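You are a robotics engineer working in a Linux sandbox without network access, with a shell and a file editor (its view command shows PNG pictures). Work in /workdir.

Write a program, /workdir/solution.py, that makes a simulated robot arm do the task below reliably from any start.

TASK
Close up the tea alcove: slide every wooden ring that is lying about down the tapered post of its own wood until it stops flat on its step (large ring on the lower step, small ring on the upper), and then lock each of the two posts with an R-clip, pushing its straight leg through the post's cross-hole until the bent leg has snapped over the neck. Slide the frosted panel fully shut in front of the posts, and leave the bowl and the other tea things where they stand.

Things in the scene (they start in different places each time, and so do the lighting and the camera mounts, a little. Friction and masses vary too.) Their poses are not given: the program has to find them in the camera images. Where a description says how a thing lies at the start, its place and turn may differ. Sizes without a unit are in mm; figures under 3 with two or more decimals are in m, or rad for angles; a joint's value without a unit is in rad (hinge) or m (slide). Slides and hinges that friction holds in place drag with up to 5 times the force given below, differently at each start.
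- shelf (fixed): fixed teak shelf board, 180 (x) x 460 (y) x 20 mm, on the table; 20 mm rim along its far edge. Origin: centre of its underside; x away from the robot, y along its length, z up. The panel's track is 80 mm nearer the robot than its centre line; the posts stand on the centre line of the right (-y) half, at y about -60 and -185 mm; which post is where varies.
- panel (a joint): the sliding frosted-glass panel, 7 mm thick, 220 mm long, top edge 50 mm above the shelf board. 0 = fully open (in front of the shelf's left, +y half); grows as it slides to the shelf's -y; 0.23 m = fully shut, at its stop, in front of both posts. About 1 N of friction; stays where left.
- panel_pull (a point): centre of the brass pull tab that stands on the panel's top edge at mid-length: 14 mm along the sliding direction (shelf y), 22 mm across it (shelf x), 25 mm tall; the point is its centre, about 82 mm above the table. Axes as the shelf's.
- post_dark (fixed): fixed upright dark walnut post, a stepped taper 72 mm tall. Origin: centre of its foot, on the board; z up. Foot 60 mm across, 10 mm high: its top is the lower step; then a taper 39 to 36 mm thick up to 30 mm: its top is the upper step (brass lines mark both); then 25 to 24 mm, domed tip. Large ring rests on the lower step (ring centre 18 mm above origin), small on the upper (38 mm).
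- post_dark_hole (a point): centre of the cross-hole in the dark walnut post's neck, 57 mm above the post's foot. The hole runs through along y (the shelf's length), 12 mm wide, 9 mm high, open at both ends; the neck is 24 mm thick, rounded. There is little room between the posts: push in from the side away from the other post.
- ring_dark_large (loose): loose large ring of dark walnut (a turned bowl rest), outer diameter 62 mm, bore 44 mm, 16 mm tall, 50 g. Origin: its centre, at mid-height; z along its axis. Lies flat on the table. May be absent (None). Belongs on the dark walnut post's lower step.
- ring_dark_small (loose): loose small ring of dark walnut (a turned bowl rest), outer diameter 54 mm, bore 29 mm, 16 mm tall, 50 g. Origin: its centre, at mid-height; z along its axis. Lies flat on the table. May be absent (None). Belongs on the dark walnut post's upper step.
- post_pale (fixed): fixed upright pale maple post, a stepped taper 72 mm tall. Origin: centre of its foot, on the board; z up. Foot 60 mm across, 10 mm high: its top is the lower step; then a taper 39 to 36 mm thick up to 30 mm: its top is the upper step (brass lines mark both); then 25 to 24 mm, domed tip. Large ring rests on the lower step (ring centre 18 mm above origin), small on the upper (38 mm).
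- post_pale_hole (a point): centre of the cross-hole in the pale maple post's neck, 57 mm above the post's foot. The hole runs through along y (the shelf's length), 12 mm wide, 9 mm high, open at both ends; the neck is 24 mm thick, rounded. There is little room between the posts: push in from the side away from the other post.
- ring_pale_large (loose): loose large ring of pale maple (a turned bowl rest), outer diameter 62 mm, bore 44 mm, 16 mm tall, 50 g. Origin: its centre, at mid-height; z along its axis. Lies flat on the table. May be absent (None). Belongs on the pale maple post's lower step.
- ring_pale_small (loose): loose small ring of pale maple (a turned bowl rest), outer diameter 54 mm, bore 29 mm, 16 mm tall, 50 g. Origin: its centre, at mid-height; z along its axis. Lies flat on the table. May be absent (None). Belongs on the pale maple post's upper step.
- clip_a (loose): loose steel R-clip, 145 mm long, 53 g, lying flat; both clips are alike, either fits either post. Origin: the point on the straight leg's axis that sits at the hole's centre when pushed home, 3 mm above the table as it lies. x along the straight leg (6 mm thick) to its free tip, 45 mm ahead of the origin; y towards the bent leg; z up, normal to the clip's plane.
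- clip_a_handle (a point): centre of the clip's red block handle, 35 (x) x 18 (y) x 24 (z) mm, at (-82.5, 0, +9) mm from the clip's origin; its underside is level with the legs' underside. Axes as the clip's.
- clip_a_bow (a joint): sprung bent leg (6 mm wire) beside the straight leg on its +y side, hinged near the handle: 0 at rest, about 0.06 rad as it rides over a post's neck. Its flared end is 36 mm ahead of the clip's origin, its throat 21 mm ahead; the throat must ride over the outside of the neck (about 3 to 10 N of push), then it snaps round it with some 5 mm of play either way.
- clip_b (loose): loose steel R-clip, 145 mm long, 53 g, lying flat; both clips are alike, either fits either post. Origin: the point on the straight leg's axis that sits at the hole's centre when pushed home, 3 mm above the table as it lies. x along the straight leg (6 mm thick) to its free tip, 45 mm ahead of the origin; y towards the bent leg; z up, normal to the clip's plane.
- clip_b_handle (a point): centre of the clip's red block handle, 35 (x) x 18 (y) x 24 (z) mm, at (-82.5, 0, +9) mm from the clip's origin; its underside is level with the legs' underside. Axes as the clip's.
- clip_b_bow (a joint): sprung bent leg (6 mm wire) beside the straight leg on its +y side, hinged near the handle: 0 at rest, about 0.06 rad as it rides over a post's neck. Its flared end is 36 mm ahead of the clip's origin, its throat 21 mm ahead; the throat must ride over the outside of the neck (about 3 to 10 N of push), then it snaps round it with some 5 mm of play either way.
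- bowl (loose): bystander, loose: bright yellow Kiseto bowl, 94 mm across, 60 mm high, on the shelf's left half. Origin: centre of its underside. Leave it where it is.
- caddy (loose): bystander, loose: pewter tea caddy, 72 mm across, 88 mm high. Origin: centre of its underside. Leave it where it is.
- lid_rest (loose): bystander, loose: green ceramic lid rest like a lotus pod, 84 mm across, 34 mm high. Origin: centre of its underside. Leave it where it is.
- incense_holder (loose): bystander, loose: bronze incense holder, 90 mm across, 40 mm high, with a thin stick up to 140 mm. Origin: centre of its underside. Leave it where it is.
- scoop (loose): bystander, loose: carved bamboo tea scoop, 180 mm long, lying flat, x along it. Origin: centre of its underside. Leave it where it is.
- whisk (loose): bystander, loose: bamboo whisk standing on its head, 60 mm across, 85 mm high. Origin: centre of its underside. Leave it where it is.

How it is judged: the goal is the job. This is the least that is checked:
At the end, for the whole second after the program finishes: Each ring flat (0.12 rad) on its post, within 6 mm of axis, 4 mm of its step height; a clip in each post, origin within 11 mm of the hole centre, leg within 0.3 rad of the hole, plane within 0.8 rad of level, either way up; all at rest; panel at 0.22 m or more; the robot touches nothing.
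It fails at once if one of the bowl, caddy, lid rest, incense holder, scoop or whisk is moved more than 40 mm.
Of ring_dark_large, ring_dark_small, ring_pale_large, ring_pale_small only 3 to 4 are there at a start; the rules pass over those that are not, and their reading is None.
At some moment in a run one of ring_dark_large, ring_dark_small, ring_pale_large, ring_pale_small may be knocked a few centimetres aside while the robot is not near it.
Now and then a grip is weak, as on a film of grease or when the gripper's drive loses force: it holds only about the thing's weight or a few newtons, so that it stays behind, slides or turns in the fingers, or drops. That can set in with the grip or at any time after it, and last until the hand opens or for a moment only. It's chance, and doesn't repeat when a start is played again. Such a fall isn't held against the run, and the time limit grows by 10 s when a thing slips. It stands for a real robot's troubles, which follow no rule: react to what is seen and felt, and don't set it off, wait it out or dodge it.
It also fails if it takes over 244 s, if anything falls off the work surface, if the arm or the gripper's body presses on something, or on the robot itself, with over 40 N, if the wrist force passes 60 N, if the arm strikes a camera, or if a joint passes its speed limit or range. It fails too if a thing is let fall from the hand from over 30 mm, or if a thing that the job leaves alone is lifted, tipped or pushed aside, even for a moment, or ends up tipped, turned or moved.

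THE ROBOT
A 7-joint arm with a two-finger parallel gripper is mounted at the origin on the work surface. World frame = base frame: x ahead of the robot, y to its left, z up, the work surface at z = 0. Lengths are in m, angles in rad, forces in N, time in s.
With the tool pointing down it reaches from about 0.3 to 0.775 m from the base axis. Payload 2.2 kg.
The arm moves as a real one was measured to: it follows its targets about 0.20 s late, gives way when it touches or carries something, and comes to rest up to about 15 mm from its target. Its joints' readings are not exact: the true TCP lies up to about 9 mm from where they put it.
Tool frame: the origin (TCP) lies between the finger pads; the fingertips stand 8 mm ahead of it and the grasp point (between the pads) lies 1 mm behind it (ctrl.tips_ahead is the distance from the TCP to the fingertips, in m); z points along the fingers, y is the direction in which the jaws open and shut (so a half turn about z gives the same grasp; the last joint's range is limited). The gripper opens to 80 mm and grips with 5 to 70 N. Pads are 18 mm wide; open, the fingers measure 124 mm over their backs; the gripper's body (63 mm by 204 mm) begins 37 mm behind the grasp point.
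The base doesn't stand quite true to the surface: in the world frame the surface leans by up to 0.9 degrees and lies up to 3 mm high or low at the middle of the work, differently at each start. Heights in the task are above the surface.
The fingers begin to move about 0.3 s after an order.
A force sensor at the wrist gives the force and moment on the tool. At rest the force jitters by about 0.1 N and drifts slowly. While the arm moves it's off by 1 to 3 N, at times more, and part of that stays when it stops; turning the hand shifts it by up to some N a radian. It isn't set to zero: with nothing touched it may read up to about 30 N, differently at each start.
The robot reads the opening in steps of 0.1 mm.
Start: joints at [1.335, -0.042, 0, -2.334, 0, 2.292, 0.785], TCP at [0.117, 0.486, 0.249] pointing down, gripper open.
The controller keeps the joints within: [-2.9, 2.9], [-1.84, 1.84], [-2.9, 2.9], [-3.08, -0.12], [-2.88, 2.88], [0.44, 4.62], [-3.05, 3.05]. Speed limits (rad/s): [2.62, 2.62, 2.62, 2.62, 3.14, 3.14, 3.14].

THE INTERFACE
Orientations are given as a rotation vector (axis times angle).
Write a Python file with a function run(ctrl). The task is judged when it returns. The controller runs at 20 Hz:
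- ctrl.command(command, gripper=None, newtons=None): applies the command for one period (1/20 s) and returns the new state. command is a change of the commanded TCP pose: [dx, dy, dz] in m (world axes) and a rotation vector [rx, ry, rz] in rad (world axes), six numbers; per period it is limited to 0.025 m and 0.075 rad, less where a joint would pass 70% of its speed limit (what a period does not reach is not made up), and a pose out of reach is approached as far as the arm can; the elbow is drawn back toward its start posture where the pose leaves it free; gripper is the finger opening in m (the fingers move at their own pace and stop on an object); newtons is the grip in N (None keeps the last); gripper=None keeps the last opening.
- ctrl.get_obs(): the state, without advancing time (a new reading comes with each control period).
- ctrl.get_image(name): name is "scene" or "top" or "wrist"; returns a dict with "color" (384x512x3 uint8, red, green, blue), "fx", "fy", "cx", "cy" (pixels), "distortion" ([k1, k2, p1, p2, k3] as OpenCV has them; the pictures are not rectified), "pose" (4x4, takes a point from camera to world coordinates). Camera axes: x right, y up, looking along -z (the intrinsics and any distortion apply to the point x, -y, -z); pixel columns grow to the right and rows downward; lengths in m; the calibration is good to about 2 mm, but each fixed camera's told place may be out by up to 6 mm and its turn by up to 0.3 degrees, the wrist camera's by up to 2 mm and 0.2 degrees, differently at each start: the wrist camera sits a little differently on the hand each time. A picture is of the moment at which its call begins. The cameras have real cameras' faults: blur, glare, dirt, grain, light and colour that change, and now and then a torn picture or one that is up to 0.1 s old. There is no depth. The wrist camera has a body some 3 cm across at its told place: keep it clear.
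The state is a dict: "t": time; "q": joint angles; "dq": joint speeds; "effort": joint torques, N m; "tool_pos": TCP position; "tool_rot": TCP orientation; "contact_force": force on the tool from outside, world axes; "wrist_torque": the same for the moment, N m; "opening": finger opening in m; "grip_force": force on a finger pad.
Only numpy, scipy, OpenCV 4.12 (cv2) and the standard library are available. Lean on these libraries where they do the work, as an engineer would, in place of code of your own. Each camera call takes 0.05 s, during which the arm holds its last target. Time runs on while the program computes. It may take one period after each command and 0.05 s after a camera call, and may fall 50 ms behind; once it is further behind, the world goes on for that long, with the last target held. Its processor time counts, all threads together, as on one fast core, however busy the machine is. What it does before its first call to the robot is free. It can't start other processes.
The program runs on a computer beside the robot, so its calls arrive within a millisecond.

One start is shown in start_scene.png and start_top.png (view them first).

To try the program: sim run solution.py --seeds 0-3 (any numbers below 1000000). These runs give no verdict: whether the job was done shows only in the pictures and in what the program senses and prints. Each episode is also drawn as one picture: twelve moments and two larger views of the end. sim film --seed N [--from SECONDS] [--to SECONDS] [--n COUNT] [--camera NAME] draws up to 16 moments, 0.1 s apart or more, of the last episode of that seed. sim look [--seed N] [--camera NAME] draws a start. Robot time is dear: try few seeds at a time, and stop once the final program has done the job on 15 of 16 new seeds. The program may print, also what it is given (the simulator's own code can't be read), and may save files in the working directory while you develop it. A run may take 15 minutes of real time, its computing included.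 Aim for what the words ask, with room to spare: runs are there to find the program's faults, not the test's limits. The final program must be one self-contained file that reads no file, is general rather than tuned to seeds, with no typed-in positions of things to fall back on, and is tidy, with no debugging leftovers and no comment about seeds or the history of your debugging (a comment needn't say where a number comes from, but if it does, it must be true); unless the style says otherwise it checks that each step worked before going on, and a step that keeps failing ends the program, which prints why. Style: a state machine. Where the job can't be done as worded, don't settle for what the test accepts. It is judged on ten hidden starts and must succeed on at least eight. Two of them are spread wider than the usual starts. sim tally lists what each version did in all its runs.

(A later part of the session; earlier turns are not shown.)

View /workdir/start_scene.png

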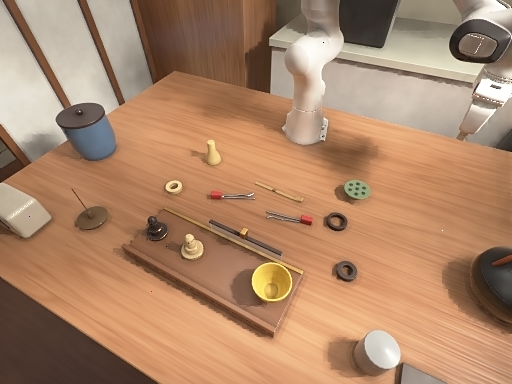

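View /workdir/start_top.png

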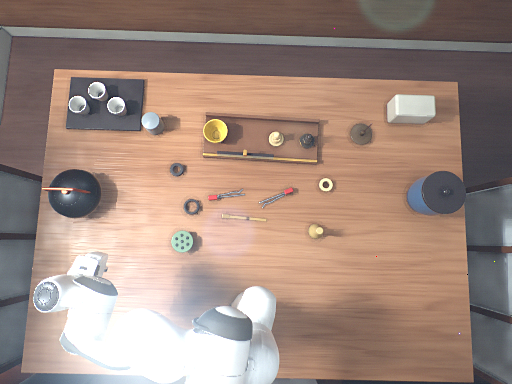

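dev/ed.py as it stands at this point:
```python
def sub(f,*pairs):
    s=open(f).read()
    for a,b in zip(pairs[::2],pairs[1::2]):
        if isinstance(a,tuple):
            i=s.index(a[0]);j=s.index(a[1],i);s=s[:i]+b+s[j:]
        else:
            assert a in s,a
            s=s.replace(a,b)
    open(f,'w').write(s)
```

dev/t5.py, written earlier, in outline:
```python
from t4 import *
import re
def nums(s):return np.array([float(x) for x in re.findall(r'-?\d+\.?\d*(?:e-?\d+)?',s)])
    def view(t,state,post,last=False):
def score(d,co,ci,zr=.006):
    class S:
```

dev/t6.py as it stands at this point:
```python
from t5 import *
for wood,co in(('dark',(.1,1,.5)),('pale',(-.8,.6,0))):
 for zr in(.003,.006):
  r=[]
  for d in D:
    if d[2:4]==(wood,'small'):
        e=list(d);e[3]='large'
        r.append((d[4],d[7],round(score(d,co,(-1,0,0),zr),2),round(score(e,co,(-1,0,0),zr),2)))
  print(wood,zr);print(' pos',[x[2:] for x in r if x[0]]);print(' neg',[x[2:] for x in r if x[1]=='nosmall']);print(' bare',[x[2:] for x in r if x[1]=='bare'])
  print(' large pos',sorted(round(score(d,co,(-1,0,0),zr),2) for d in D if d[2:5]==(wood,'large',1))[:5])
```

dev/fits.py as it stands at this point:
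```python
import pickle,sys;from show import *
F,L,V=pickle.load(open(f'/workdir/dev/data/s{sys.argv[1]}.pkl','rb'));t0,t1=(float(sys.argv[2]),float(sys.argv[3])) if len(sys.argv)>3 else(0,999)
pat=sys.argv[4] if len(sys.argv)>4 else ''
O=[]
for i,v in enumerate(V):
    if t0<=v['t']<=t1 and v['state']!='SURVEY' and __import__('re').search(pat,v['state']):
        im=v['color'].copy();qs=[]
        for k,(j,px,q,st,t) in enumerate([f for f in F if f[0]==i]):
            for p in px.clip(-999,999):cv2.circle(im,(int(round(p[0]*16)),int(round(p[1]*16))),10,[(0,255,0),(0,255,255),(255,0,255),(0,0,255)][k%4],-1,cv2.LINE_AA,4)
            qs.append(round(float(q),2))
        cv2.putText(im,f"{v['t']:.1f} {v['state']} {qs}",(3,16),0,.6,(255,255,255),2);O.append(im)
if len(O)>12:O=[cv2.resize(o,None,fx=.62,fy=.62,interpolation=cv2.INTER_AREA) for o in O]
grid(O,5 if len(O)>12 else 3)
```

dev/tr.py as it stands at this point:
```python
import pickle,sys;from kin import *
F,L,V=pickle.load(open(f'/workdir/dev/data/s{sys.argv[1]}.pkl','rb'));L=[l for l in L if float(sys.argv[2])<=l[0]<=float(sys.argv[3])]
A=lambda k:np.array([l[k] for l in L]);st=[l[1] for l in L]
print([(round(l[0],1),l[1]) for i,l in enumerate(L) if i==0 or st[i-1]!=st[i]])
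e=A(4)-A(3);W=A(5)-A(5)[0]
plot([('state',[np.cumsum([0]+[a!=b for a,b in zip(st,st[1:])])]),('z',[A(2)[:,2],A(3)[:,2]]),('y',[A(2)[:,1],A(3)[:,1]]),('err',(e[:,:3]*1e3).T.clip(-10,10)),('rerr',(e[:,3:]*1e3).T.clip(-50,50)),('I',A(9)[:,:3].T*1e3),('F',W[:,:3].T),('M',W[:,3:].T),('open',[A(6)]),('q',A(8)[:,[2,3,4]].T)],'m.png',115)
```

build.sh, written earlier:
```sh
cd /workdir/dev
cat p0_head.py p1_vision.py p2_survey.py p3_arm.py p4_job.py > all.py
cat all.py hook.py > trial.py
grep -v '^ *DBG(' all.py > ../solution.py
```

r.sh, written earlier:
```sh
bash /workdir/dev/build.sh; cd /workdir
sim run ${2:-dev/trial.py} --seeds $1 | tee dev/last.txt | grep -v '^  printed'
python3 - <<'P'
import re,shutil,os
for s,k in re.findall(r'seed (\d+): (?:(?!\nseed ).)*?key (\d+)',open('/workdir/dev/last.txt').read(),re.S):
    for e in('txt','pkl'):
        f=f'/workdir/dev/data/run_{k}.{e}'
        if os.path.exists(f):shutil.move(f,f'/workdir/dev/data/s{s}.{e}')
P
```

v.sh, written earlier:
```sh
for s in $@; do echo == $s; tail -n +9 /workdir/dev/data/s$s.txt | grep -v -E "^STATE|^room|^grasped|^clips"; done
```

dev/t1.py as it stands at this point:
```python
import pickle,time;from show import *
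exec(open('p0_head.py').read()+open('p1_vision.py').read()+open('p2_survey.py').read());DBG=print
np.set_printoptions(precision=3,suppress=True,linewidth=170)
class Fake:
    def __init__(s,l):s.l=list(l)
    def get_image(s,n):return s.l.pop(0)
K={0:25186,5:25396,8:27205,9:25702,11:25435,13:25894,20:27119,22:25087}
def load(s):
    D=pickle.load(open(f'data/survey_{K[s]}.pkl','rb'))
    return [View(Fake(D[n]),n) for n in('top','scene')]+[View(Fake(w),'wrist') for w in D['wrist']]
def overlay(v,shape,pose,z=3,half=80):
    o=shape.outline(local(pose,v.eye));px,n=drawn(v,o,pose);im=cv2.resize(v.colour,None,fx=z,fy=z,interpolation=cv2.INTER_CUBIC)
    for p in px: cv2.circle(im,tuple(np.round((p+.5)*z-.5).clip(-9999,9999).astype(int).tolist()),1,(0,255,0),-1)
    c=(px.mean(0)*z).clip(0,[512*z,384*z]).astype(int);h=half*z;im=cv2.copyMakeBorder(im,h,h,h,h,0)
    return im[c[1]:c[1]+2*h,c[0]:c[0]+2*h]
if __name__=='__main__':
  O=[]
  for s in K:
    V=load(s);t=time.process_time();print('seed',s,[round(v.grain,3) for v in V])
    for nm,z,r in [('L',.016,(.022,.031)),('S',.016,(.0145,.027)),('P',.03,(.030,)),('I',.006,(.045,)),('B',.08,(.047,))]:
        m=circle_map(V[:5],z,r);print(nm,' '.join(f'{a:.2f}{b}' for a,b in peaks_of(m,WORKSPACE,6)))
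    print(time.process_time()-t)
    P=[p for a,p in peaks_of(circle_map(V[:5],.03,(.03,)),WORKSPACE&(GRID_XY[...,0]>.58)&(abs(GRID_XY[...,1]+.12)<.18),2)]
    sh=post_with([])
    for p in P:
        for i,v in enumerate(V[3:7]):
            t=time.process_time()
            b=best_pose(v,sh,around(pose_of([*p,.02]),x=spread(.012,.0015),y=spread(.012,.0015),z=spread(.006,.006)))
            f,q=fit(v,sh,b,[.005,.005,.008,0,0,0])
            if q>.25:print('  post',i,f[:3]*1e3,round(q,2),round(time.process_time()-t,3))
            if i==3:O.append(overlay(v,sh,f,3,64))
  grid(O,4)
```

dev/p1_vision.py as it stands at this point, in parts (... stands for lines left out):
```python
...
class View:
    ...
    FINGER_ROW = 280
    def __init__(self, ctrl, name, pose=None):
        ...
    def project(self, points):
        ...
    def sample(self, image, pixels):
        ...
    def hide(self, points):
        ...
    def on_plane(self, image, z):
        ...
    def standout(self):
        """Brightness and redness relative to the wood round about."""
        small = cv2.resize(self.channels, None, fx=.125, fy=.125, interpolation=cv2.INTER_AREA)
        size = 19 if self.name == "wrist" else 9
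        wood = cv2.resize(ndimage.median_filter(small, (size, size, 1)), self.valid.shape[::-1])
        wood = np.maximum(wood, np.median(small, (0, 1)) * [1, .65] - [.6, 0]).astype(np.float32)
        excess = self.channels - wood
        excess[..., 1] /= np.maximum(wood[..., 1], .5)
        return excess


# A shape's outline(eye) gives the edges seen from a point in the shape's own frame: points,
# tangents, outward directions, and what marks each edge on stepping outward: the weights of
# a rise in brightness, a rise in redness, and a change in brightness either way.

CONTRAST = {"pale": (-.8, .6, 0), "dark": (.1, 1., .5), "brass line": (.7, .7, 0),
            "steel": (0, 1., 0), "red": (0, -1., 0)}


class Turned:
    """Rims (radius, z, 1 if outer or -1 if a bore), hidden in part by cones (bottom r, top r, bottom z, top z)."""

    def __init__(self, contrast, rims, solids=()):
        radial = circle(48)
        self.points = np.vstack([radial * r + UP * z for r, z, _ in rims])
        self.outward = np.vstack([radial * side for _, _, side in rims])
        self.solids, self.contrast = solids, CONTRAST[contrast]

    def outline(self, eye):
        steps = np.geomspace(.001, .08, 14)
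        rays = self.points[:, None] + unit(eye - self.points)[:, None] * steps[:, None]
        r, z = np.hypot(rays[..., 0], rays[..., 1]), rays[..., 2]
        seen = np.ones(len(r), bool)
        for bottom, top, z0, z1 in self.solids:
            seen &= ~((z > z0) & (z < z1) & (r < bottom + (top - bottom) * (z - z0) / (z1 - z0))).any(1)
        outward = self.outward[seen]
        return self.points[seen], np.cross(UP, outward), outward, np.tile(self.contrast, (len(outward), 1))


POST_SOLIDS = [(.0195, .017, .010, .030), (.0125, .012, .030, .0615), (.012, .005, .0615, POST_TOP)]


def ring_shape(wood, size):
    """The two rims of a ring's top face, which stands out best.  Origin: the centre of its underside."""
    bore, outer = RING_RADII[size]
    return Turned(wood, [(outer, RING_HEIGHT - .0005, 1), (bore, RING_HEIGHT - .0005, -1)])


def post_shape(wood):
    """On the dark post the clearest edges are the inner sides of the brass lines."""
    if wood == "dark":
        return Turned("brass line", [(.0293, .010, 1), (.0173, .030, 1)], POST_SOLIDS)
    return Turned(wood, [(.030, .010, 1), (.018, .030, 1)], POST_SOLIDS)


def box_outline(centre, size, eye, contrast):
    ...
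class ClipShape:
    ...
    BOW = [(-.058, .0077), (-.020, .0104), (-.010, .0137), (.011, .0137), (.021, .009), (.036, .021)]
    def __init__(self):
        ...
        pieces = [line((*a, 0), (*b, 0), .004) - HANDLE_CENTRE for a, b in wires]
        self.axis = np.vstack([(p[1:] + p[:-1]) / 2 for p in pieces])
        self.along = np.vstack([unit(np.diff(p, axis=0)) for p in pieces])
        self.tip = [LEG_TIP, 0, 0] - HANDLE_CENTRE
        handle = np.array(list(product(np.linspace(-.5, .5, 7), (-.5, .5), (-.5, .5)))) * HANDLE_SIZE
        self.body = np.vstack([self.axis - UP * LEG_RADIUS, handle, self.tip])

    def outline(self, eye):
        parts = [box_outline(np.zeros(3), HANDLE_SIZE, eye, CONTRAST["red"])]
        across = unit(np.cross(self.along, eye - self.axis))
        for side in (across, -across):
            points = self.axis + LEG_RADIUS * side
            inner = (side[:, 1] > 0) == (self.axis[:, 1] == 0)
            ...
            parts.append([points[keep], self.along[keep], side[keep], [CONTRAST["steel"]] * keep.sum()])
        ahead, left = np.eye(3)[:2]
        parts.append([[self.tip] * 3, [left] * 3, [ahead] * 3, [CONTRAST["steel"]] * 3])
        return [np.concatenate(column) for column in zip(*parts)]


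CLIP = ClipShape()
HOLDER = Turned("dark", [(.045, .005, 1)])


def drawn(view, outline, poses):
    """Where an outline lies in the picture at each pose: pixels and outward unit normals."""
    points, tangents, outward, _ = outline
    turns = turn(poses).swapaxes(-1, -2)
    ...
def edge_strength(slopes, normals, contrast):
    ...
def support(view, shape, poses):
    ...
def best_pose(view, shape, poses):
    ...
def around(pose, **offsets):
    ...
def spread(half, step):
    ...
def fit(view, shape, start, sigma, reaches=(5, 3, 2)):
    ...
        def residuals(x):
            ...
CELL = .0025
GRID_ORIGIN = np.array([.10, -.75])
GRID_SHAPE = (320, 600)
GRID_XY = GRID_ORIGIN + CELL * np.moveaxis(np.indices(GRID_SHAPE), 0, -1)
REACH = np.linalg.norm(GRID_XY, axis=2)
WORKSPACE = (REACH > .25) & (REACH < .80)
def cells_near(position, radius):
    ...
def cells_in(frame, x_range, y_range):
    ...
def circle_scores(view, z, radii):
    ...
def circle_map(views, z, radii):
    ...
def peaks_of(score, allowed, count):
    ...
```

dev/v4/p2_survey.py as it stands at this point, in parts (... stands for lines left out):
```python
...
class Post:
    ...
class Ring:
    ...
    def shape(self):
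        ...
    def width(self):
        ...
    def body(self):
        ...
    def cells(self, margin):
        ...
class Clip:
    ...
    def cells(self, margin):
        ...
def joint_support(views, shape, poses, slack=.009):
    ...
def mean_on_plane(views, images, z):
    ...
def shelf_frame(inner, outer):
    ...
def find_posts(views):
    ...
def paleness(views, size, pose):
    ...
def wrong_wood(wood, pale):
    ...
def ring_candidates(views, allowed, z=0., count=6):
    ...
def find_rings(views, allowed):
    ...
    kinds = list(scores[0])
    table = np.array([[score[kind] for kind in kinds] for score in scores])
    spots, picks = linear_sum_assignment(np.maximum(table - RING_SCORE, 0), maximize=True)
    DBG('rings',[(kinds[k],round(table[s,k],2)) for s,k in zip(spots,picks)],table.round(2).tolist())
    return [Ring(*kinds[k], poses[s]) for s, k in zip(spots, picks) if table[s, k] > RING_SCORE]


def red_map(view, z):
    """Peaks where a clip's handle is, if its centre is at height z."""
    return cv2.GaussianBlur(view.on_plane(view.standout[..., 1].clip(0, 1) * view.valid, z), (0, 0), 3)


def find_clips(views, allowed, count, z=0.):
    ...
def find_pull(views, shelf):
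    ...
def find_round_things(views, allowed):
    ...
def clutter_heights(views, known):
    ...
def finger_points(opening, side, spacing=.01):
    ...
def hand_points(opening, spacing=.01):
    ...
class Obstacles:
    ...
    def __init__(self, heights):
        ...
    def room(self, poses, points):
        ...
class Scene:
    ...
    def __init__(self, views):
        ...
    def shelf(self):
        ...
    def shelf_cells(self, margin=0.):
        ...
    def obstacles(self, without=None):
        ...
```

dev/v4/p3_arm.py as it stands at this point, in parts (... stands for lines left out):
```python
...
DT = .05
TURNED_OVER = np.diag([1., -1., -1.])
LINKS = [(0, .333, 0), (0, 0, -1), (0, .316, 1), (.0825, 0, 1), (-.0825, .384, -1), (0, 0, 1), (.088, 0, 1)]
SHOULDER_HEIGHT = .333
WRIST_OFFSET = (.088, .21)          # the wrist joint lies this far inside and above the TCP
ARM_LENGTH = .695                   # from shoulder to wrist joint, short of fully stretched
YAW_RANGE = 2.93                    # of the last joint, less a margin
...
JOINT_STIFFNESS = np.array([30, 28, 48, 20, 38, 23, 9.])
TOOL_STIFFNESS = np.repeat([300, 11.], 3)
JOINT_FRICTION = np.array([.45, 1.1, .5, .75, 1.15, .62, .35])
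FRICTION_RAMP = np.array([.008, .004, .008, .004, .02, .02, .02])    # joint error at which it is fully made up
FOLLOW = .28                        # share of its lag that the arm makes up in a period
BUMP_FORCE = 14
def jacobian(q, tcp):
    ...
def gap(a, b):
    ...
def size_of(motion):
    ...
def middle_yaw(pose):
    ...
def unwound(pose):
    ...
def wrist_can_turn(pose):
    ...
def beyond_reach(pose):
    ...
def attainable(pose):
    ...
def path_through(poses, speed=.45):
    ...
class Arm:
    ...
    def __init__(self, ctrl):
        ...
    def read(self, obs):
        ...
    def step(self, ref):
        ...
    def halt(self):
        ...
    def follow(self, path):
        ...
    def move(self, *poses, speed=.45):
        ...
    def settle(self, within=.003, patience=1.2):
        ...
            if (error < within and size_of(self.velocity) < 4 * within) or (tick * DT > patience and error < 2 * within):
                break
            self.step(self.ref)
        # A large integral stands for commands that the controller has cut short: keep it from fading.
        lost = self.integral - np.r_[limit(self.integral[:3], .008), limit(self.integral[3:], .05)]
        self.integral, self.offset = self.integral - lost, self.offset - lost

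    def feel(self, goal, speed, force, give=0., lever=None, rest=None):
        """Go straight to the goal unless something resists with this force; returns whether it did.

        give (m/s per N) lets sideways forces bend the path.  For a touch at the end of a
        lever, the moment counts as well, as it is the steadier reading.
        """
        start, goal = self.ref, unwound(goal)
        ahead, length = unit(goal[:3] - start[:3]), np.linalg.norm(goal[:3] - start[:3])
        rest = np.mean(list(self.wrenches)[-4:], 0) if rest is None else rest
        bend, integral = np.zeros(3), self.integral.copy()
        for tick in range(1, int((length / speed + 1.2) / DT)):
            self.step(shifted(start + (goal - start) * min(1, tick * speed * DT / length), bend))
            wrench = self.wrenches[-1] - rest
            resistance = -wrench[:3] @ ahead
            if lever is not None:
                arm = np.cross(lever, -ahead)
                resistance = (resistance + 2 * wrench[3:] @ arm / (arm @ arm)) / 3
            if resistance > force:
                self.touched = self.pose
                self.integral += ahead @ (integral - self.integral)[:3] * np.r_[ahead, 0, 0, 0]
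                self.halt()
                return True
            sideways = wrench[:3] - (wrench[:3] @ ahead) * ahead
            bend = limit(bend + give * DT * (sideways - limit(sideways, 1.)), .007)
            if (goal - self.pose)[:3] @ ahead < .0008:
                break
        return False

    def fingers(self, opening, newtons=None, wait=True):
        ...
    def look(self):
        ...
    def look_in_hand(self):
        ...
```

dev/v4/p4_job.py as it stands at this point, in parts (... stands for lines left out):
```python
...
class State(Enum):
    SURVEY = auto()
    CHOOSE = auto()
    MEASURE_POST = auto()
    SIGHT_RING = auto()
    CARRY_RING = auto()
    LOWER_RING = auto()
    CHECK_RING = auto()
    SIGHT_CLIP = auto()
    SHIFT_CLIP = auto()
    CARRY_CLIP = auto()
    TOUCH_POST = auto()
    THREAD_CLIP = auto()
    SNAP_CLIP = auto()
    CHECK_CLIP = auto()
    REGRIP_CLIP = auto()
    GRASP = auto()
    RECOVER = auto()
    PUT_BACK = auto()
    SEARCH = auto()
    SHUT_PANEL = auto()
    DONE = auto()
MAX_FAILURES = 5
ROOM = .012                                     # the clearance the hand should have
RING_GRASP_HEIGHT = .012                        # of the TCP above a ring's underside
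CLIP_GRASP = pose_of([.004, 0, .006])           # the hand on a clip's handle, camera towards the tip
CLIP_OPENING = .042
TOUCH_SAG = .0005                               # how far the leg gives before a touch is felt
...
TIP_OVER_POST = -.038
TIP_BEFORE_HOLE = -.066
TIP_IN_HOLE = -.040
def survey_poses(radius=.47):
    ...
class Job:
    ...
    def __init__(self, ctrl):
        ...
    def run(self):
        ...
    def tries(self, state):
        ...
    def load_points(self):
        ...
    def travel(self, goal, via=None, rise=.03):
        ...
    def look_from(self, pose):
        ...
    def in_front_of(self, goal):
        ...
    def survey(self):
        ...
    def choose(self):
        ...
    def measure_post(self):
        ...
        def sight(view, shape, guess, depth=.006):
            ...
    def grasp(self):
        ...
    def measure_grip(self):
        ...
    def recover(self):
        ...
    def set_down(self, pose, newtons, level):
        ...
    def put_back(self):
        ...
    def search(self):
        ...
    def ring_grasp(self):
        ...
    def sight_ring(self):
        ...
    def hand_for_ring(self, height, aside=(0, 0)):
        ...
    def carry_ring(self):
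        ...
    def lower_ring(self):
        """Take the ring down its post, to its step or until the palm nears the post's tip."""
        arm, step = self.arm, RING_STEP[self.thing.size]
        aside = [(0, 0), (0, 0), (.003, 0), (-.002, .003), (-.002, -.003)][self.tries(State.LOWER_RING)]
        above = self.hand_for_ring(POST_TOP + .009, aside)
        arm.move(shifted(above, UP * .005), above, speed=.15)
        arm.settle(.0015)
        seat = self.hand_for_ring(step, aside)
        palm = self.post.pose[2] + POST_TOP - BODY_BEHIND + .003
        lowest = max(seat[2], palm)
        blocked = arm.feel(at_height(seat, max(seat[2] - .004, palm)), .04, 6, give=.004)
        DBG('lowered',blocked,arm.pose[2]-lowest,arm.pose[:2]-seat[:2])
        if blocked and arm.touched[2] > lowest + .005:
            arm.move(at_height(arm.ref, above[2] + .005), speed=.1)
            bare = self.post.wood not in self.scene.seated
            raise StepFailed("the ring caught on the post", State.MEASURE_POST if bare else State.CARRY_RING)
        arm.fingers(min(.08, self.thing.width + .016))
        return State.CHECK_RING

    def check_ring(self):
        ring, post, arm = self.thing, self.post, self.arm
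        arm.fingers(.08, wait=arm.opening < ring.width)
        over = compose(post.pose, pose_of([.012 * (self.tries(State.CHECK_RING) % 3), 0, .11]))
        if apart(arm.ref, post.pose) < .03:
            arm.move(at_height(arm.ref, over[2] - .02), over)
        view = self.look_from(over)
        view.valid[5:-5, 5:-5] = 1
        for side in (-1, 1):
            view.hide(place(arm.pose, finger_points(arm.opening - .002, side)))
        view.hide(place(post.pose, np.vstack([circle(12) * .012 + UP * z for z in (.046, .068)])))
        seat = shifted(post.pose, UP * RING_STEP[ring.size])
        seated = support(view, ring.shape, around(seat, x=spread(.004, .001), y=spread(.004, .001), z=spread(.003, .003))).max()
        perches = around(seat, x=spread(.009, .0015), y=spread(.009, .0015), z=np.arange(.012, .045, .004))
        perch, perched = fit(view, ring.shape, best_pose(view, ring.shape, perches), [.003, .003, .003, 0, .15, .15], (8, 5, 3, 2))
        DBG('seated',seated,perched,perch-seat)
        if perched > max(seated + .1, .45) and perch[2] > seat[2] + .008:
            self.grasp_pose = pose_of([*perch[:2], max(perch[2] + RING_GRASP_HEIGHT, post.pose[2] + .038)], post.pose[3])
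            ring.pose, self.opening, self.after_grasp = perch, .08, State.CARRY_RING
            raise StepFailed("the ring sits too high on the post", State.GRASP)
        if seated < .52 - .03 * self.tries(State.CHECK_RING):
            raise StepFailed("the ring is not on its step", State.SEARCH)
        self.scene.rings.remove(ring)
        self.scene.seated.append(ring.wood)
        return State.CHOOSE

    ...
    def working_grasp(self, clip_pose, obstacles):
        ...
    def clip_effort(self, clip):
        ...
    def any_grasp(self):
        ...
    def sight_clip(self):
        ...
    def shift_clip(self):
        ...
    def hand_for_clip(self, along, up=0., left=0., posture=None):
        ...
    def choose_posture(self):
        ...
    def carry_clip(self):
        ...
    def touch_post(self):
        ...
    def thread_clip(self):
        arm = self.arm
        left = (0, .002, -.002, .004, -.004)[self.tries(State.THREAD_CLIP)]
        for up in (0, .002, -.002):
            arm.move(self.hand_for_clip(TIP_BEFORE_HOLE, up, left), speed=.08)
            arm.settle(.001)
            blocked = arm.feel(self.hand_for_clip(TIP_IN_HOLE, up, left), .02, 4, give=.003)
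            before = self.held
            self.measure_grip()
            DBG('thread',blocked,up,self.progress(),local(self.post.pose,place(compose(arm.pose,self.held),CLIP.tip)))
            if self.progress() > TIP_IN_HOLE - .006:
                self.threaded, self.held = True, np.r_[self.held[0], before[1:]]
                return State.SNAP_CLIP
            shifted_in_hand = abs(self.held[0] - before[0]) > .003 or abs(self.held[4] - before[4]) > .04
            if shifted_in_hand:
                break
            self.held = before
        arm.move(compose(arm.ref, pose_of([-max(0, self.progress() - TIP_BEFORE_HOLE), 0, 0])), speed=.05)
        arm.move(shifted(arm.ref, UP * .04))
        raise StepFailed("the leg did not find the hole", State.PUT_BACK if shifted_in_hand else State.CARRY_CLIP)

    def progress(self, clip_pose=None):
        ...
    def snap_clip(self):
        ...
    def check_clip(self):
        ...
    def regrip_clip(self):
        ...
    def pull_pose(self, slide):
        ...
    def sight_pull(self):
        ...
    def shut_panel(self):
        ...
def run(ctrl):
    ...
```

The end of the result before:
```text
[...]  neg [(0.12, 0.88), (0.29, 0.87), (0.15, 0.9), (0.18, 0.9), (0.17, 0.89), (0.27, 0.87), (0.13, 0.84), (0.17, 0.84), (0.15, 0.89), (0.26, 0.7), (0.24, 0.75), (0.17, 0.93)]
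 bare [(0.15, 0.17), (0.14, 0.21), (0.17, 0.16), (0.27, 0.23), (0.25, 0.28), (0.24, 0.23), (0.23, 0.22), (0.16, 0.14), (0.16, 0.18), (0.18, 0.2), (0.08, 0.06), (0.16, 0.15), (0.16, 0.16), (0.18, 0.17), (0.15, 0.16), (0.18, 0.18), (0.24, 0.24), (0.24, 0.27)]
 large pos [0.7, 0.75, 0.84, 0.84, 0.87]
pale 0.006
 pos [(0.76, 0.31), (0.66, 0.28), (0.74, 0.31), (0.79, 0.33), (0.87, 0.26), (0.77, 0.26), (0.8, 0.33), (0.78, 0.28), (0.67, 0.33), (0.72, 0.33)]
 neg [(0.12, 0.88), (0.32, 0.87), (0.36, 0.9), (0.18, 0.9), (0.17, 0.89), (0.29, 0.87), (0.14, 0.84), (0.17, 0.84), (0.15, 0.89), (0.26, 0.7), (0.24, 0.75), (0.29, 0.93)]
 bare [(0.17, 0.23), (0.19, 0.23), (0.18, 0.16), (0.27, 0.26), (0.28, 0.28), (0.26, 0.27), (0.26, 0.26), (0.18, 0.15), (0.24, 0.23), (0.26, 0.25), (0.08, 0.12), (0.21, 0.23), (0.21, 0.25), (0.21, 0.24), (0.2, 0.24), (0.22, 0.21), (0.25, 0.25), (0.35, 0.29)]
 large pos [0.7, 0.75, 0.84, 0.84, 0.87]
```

```bash
cd /workdir/dev; export OMP_NUM_THREADS=1 OPENBLAS_NUM_THREADS=1; python3 - <<'P'
from ed import sub
sub('p1_vision.py',
'"steel": (0, 1., 0), "red": (0, -1., 0)}','"steel": (0, 1., 0), "red": (0, -1., 0), "gap": (-1., 0, 0)}',
('class Turned:','    def outline(self, eye):'),'''class Turned:
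    """Rims (radius, z, 1 if outer or -1 if a bore, contrast), hidden in part by
    solid cones (bottom radius, top radius, bottom z, top z)."""

    def __init__(self, rims, solids=()):
        radial = circle(48)
        self.points = np.vstack([radial * r + UP * z for r, z, _, _ in rims])
        self.outward = np.vstack([radial * side for _, _, side, _ in rims])
        self.contrast = np.repeat([CONTRAST[contrast] for *_, contrast in rims], len(radial), axis=0)
        self.solids = solids

''',
"np.tile(self.contrast, (len(outward), 1))","self.contrast[seen]",
"def ring_shape(wood, size):","def ring_shape(wood, size, on_post=False):",
"    return Turned(wood, [(outer, RING_HEIGHT - .0005, 1), (bore, RING_HEIGHT - .0005, -1)])",
"    top = RING_HEIGHT - .0005\n    return Turned([(outer, top, 1, wood), (bore, top, -1, \"gap\" if on_post else wood)])",
'Turned("brass line", [(.0293, .010, 1), (.0173, .030, 1)], POST_SOLIDS)','Turned([(.0293, .010, 1, "brass line"), (.0173, .030, 1, "brass line")], POST_SOLIDS)',
'Turned(wood, [(.030, .010, 1), (.018, .030, 1)], POST_SOLIDS)','Turned([(.030, .010, 1, wood), (.018, .030, 1, wood)], POST_SOLIDS)',
'Turned("dark", [(.045, .005, 1)])','Turned([(.045, .005, 1, "dark")])')
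sub('p2_survey.py','def red_map(view, z):','''def seated_support(view, post, size):
    """How well a close view bears out a ring of this size on its step."""
    seat = shifted(post.pose, UP * RING_STEP[size])
    seats = around(seat, x=spread(.004, .001), y=spread(.004, .001), z=spread(.006, .003))
    return support(view, ring_shape(post.wood, size, on_post=True), seats).max()


def red_map(view, z):''')
sub('p3_arm.py',
"lever=None, rest=None):","lever=None, rest=None, periods=1):",
'''        lever, the moment counts as well, as it is the steadier reading.
''','''        lever, the moment counts as well, as it is the steadier reading.  The resistance has to
        last for some periods if a glancing knock is not to count.
''',
"        bend, integral = np.zeros(3), self.integral.copy()\n","        bend, integral, resisted = np.zeros(3), self.integral.copy(), 0\n",
"            if resistance > force:\n","            resisted = resisted + 1 if resistance > force else 0\n            if resisted >= periods or resistance > force + 16:\n")
sub('p4_job.py',
".04, 6, give=.004)",".035, 6, give=.004, periods=3)",
".02, 4, give=.003)",".02, 4, give=.003, periods=2)",
("        seat = shifted(post.pose, UP * RING_STEP[ring.size])\n        seats","        DBG('seated'"),'''        seat, shape = shifted(post.pose, UP * RING_STEP[ring.size]), ring_shape(ring.wood, ring.size, on_post=True)
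        seated = seated_support(view, post, ring.size)
        perches = around(seat, x=spread(.009, .0015), y=spread(.009, .0015), z=np.arange(.012, .045, .004))
        start = best_pose(view, shape, perches)
        perch, perched = fit(view, shape, start, [.003, .003, .003, 0, .15, .15], (8, 5, 3, 2))
''',
"perched > max(seated + .1, .45)","perched > max(seated + .1, .55)",
'''        if seated < .52 - .03 * self.tries(State.CHECK_RING):
            raise StepFailed("the ring is not on its step", State.SEARCH)
''','''        tries = self.tries(State.CHECK_RING)
        uncovered = ring.size == "small" and seated_support(view, post, "large") > seated
        if seated < .52 - .02 * tries or uncovered:
            raise StepFailed("the ring is not seen on its step", State.SEARCH if tries else State.CHECK_RING)
''')
P
bash build.sh; cat > t6.py <<'P'
from t5 import *
for d in D:
    s,t,wood,size,ok,post,v,k=d
    if k=='bare':continue
    seated=seated_support(v,Post(wood,post),size);seat=shifted(post,UP*RING_STEP[size]);sh=ring_shape(wood,size,True)
    p,q=fit(v,sh,best_pose(v,sh,around(seat,x=spread(.009,.0015),y=spread(.009,.0015),z=np.arange(.012,.045,.004))),[.003,.003,.003,0,.15,.15],(8,5,3,2))
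    if (q>seated-.05 and q>.45 and p[2]-seat[2]>.006) or (k=='chk' and not ok):print(s,t,wood,size,k,ok,round(seated,2),round(q,2),p-seat)
P
python3 t6.py; bash r.sh 102-105; bash v.sh 102 103 | grep -E "==|lowered|seated|lift|check clip|posture"
```

```text
31 50.3 dark small chk 0 0.46 0.26 [-0.0025 -0.0027  0.0448  0.      0.077   0.0147]
103 40.5 dark small chk 1 0.73 0.72 [-0.003   0.0051  0.0074  0.      0.0363  0.0987]
seed 102: ran (133.79 s, 5.19 s of it while the program computed)
  peaks (forces smoothed over 0.04 s; joint_speed as a share of its limit): {'wrist_N': 47.1, 'joint_speed': 0.55}
    key 24885
    57.7 s, CARRY_RING: the ring has shifted in the fingers
    65.2 s, SIGHT_RING: the dark small ring is not where it was
    80.0 s, CARRY_RING: the ring has shifted in the fingers
    82.3 s, PUT_BACK: the hand bumped into something
    111.2 s, GRASP: a finger landed on something
    115.6 s, GRASP: a finger landed on something
    120.6 s, GRASP: a finger landed on something
    126.7 s, GRASP: a finger landed on something
    132.5 s, GRASP: a finger landed on something
    Giving up: GRASP keeps failing (a finger landed on something).
seed 103: ran (146.67 s, 4.72 s of it while the program computed)
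  peaks (forces smoothed over 0.04 s; joint_speed as a share of its limit): {'wrist_N': 13.12, 'joint_speed': 0.56}
    key 25166
    48.0 s, MEASURE_POST: the pale post is not clearly seen
    Done after 145.3 s: rings seated, posts locked, panel shut.
seed 104: ran (159.58 s, 4.23 s of it while the program computed)
  peaks (forces smoothed over 0.04 s; joint_speed as a share of its limit): {'wrist_N': 12.73, 'joint_speed': 0.53}
    key 26011
    Done after 158.2 s: rings seated, posts locked, panel shut.
seed 105: ran (147.34 s, 4.99 s of it while the program computed)
  peaks (forces smoothed over 0.04 s; joint_speed as a share of its limit): {'wrist_N': 13.68, 'joint_speed': 0.56}
    key 25796
    74.4 s, CARRY_CLIP: the clip has shifted in the fingers
    Done after 146.0 s: rings seated, posts locked, panel shut.
seed 102 drawn, picture: /workdir/pics/film_66_102.png
seed 103 drawn, picture: /workdir/pics/film_66_103.png
seed 104 drawn, picture: /workdir/pics/film_66_104.png
seed 105 drawn, picture: /workdir/pics/film_66_105.png
4 run
== 102
lowered False 0.0034 [ 0.0003 -0.0007]
seated 0.7774 0.7793 [-0.     -0.0009  0.0045  0.     -0.0299  0.0052]
lowered False -0.0001 [-0.0029 -0.0004]
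seated 0.873 0.8424 [ 0.0002 -0.0055  0.0021  0.     -0.0735  0.0313]
lowered True -0.0 [0.0008 0.0001]
seated 0.6961 0.4675 [-0.     -0.0051  0.0078  0.     -0.1081 -0.1258]
== 103
lowered False -0.0 [-0.0012  0.0011]
seated 0.848 0.8628 [ 0.0005  0.0005  0.0036  0.     -0.0321 -0.0112]
lowered True -0.0001 [ 0.0014 -0.0008]
seated 0.7578 0.5989 [-0.001   0.0075  0.0119  0.      0.1193 -0.1102]
lowered False 0.0 [-0.0012  0.0004]
seated 0.9333 0.9334 [ 0.0018 -0.0024  0.0012  0.     -0.0464  0.0639]
lowered False -0.0021 [0.0001 0.0015]
seated 0.8425 0.6014 [ 0.0018 -0.0058  0.0056  0.     -0.0894 -0.023 ]
posture 0.2863 [0. 0. 0.] (0.0, 0.28633513429998547, array([0., 0., 0.])) [ 0.2643  0.0035 -0.02  ]
posture 0.2863 [0. 0. 0.] (0.0, 0.2863351342999854, array([0., 0., 0.])) [ 0.2643  0.0035 -0.02  ]
hole lift True 0.0008
check clip [0.0007 0.0029 0.0014] [-0.015  -0.1554 -0.4661] 0.5775
posture 0.012 [-0.2   0.09 -0.3 ] (0.03781174742466456, -0.00854024763499727, array([0., 0., 0.])) [-0.1359 -0.0035 -0.02  ]
posture 0.012 [-0.29  0.09 -0.2 ] (0.04081765764483365, -0.007572719261270694, array([0., 0., 0.])) [-0.1359 -0.0035 -0.02  ]
hole lift True 0.0032
check clip [-0.0013  0.0032  0.0016] [ 0.0202 -0.1577 -0.445 ] 0.6636
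!! Done after 145.3 s: rings seated, posts locked, panel shut.
```

```bash
cd /workdir/dev; sed -n '/STATE SIGHT_RING 4[0-9]/,$p' data/s102.txt | cut -c1-170; grep -B8 -A8 shifted data/s105.txt; python3 fits.py 105 70 85 'CARRY'; cp ../m.png ../m1.png; python3 fits.py 102 46 112; cp ../m.png ../m2.png; python3 tr.py 102 76 88
```

View /workdir/m1.png

View /workdir/m2.png

View /workdir/m.png

```text
STATE SIGHT_RING 45.5
room 0.0125 0.1
ring dark small [ 0.5913  0.2658 -0.0003] [ 0.0138 -0.0092 -0.0003] 0.1878
ring wide [ 0.6038  0.3074  0.0006  0.     -0.0171 -0.0081] 0.7817
STATE SIGHT_RING 48.7
room 0.0055 -1.3
ring dark small [0.6043 0.3056 0.0021] [ 0.0005 -0.0018  0.0015] 0.8821
room 0.005 -1.2
STATE GRASP 51.2
higher 0.0055 0.0045
grasped 0.0537 [-0.0002 -0.     -0.0114  1.1974 -0.0179 -0.0081]
STATE CARRY_RING 55.1
grip [ 0.001   0.0008 -0.0151  0.     -0.0187 -0.    ] 0.3152
grip far [-0.0191  0.0002 -0.026   0.0003  1.2902 -0.0003] 0.4192
!! 57.7 s, CARRY_RING: the ring has shifted in the fingers
STATE PUT_BACK 57.7
STATE SIGHT_RING 62.8
room 0.005 -1.2
ring dark small [0.6153 0.2988 0.0058] [ 0.0109 -0.0068 -0.0018] 0.1427
ring wide [ 0.6306  0.3114  0.0099  0.     -0.0302  0.0333] 0.4088
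!! 65.2 s, SIGHT_RING: the dark small ring is not where it was
STATE SEARCH 65.2
search 0.1766 [0.6325 0.31   0.     0.     0.     0.    ]
STATE SIGHT_RING 67.2
room 0.0075 2.0
ring dark small [0.6274 0.3103 0.0093] [-0.0051  0.0003  0.0093] 0.7116
room 0.007 2.0
STATE GRASP 71.6
higher -0.0019 0.004
grasped 0.0535 [ 0.0001  0.001  -0.0117 -1.9998  0.0026 -0.0013]
STATE CARRY_RING 75.3
grip [ 0.0017  0.0023 -0.0137  0.      0.0043 -0.0001] 0.5583
grip far [-0.0028  0.0021 -0.009   0.0001  0.32   -0.0002] 0.8068
!! 80.0 s, CARRY_RING: the ring has shifted in the fingers
STATE PUT_BACK 80.0
!! 82.3 s, PUT_BACK: the hand bumped into something
STATE PUT_BACK 82.3
STATE SIGHT_RING 87.5
room 0.0032 -1.2
ring dark small [0.6071 0.3142 0.0003] [-0.0204  0.0039 -0.0071] 0.8289
room 0.005 -1.3
STATE GRASP 92.4
higher 0.0071 0.004
grasped 0.0536 [ 0.0002 -0.0008 -0.0113  1.3     0.0015 -0.0009]
STATE CARRY_RING 96.4
grip [-0.0003  0.0013 -0.0151  0.      0.0016  0.    ] 0.3171
grip far [ 0.0081  0.0023 -0.0199 -0.     -0.1541 -0.    ] 0.4031
STATE LOWER_RING 99.2
lowered True -0.0 [0.0008 0.0001]
STATE CHECK_RING 104.3
seated 0.6961 0.4675 [-0.     -0.0051  0.0078  0.     -0.1081 -0.1258]
STATE CHOOSE 105.6
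STATE SIGHT_CLIP 105.6
clip [ 0.4082 -0.151   0.0084 -0.5461  0.0007 -0.0055] [-0.0043 -0.0035 -0.0036 -0.0061  0.0007 -0.0055] 0.5306
clip wide [ 0.4078 -0.1508  0.0097 -0.5694  0.2953 -0.0475] 0.5569
STATE GRASP 108.1
higher 0.0352 0.0424
!! 111.2 s, GRASP: a finger landed on something
STATE SIGHT_CLIP 111.2
clip [ 0.4088 -0.151   0.0108 -0.5188  0.2935 -0.0455] [ 0.001  -0.0002  0.0011  0.0506 -0.0018  0.002 ] 0.7623
STATE GRASP 112.6
higher 0.0338 0.0422
!! 115.6 s, GRASP: a finger landed on something
STATE SIGHT_CLIP 115.6
clip [ 0.4053 -0.1486  0.0171 -0.5273  0.2916 -0.0454] [-0.0035  0.0024  0.0062 -0.0085 -0.0019  0.    ] 0.7776
any grasp 0.0625 [-0.     -0.      0.008  -1.5708  0.      0.    ]
STATE GRASP 117.0
higher 0.0295 0.0291
!! 120.6 s, GRASP: a finger landed on something
STATE SIGHT_CLIP 120.6
clip [ 0.4109 -0.1514  0.0139 -0.5249  0.2897 -0.0404] [ 0.0057 -0.0028 -0.0032  0.0023 -0.0019  0.0051] 0.7895
any grasp 0.0608 [-0.     -0.      0.008  -1.5708  0.     -0.    ]
STATE GRASP 123.0
higher 0.0324 0.029
!! 126.7 s, GRASP: a finger landed on something
STATE SIGHT_CLIP 126.7
clip [ 0.4124 -0.1509  0.0129 -0.5255  0.2884 -0.0351] [ 0.0015  0.0006 -0.0009 -0.0006 -0.0013  0.0053] 0.8035
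any grasp 0.038 [ 0.    -0.     0.008  0.     0.     0.   ]
STATE GRASP 129.4
higher 0.031 0.0428
!! 132.5 s, GRASP: a finger landed on something
!! Giving up: GRASP keeps failing (a finger landed on something).
STATE GRASP 64.6
higher 0.0018 0.0128
grasped 0.0175 [-0.0059  0.0003 -0.0084 -0.0001  0.0003 -0.0002]
STATE CARRY_CLIP 68.9
posture 0.3251 [0. 0. 0.] (0.0, 0.32514712326765577, array([0., 0., 0.])) [ 0.3031  0.0056 -0.02  ]
grip [-0.0035 -0.0005 -0.0085  0.0105  0.0003 -0.0003] 0.7708
grip [-0.0046 -0.0035 -0.0087  0.0497  0.001  -0.0003] 0.5315
grip far [-0.0085 -0.0043 -0.0166  0.0458 -0.015  -0.0007] 0.665
!! 74.4 s, CARRY_CLIP: the clip has shifted in the fingers
STATE PUT_BACK 74.4
STATE SIGHT_CLIP 79.9
clip [ 0.4668 -0.1905  0.0174  1.5645  0.0005  0.0052] [-0.0022  0.0025 -0.0012 -0.0412  0.0005  0.0052] 0.9434
STATE GRASP 81.6
higher 0.0013 0.0129
grasped 0.0175 [-0.0057  0.0004 -0.0086  0.0002  0.0009  0.    ]
STATE CARRY_CLIP 85.8
posture 0.3251 [0. 0. 0.] (0.0, 0.3251471232676558, array([0., 0., 0.])) [ 0.3031  0.0056 -0.02  ]
[(76.0, 'CARRY_RING'), (80.2, 'PUT_BACK'), (87.6, 'SIGHT_RING')]
```

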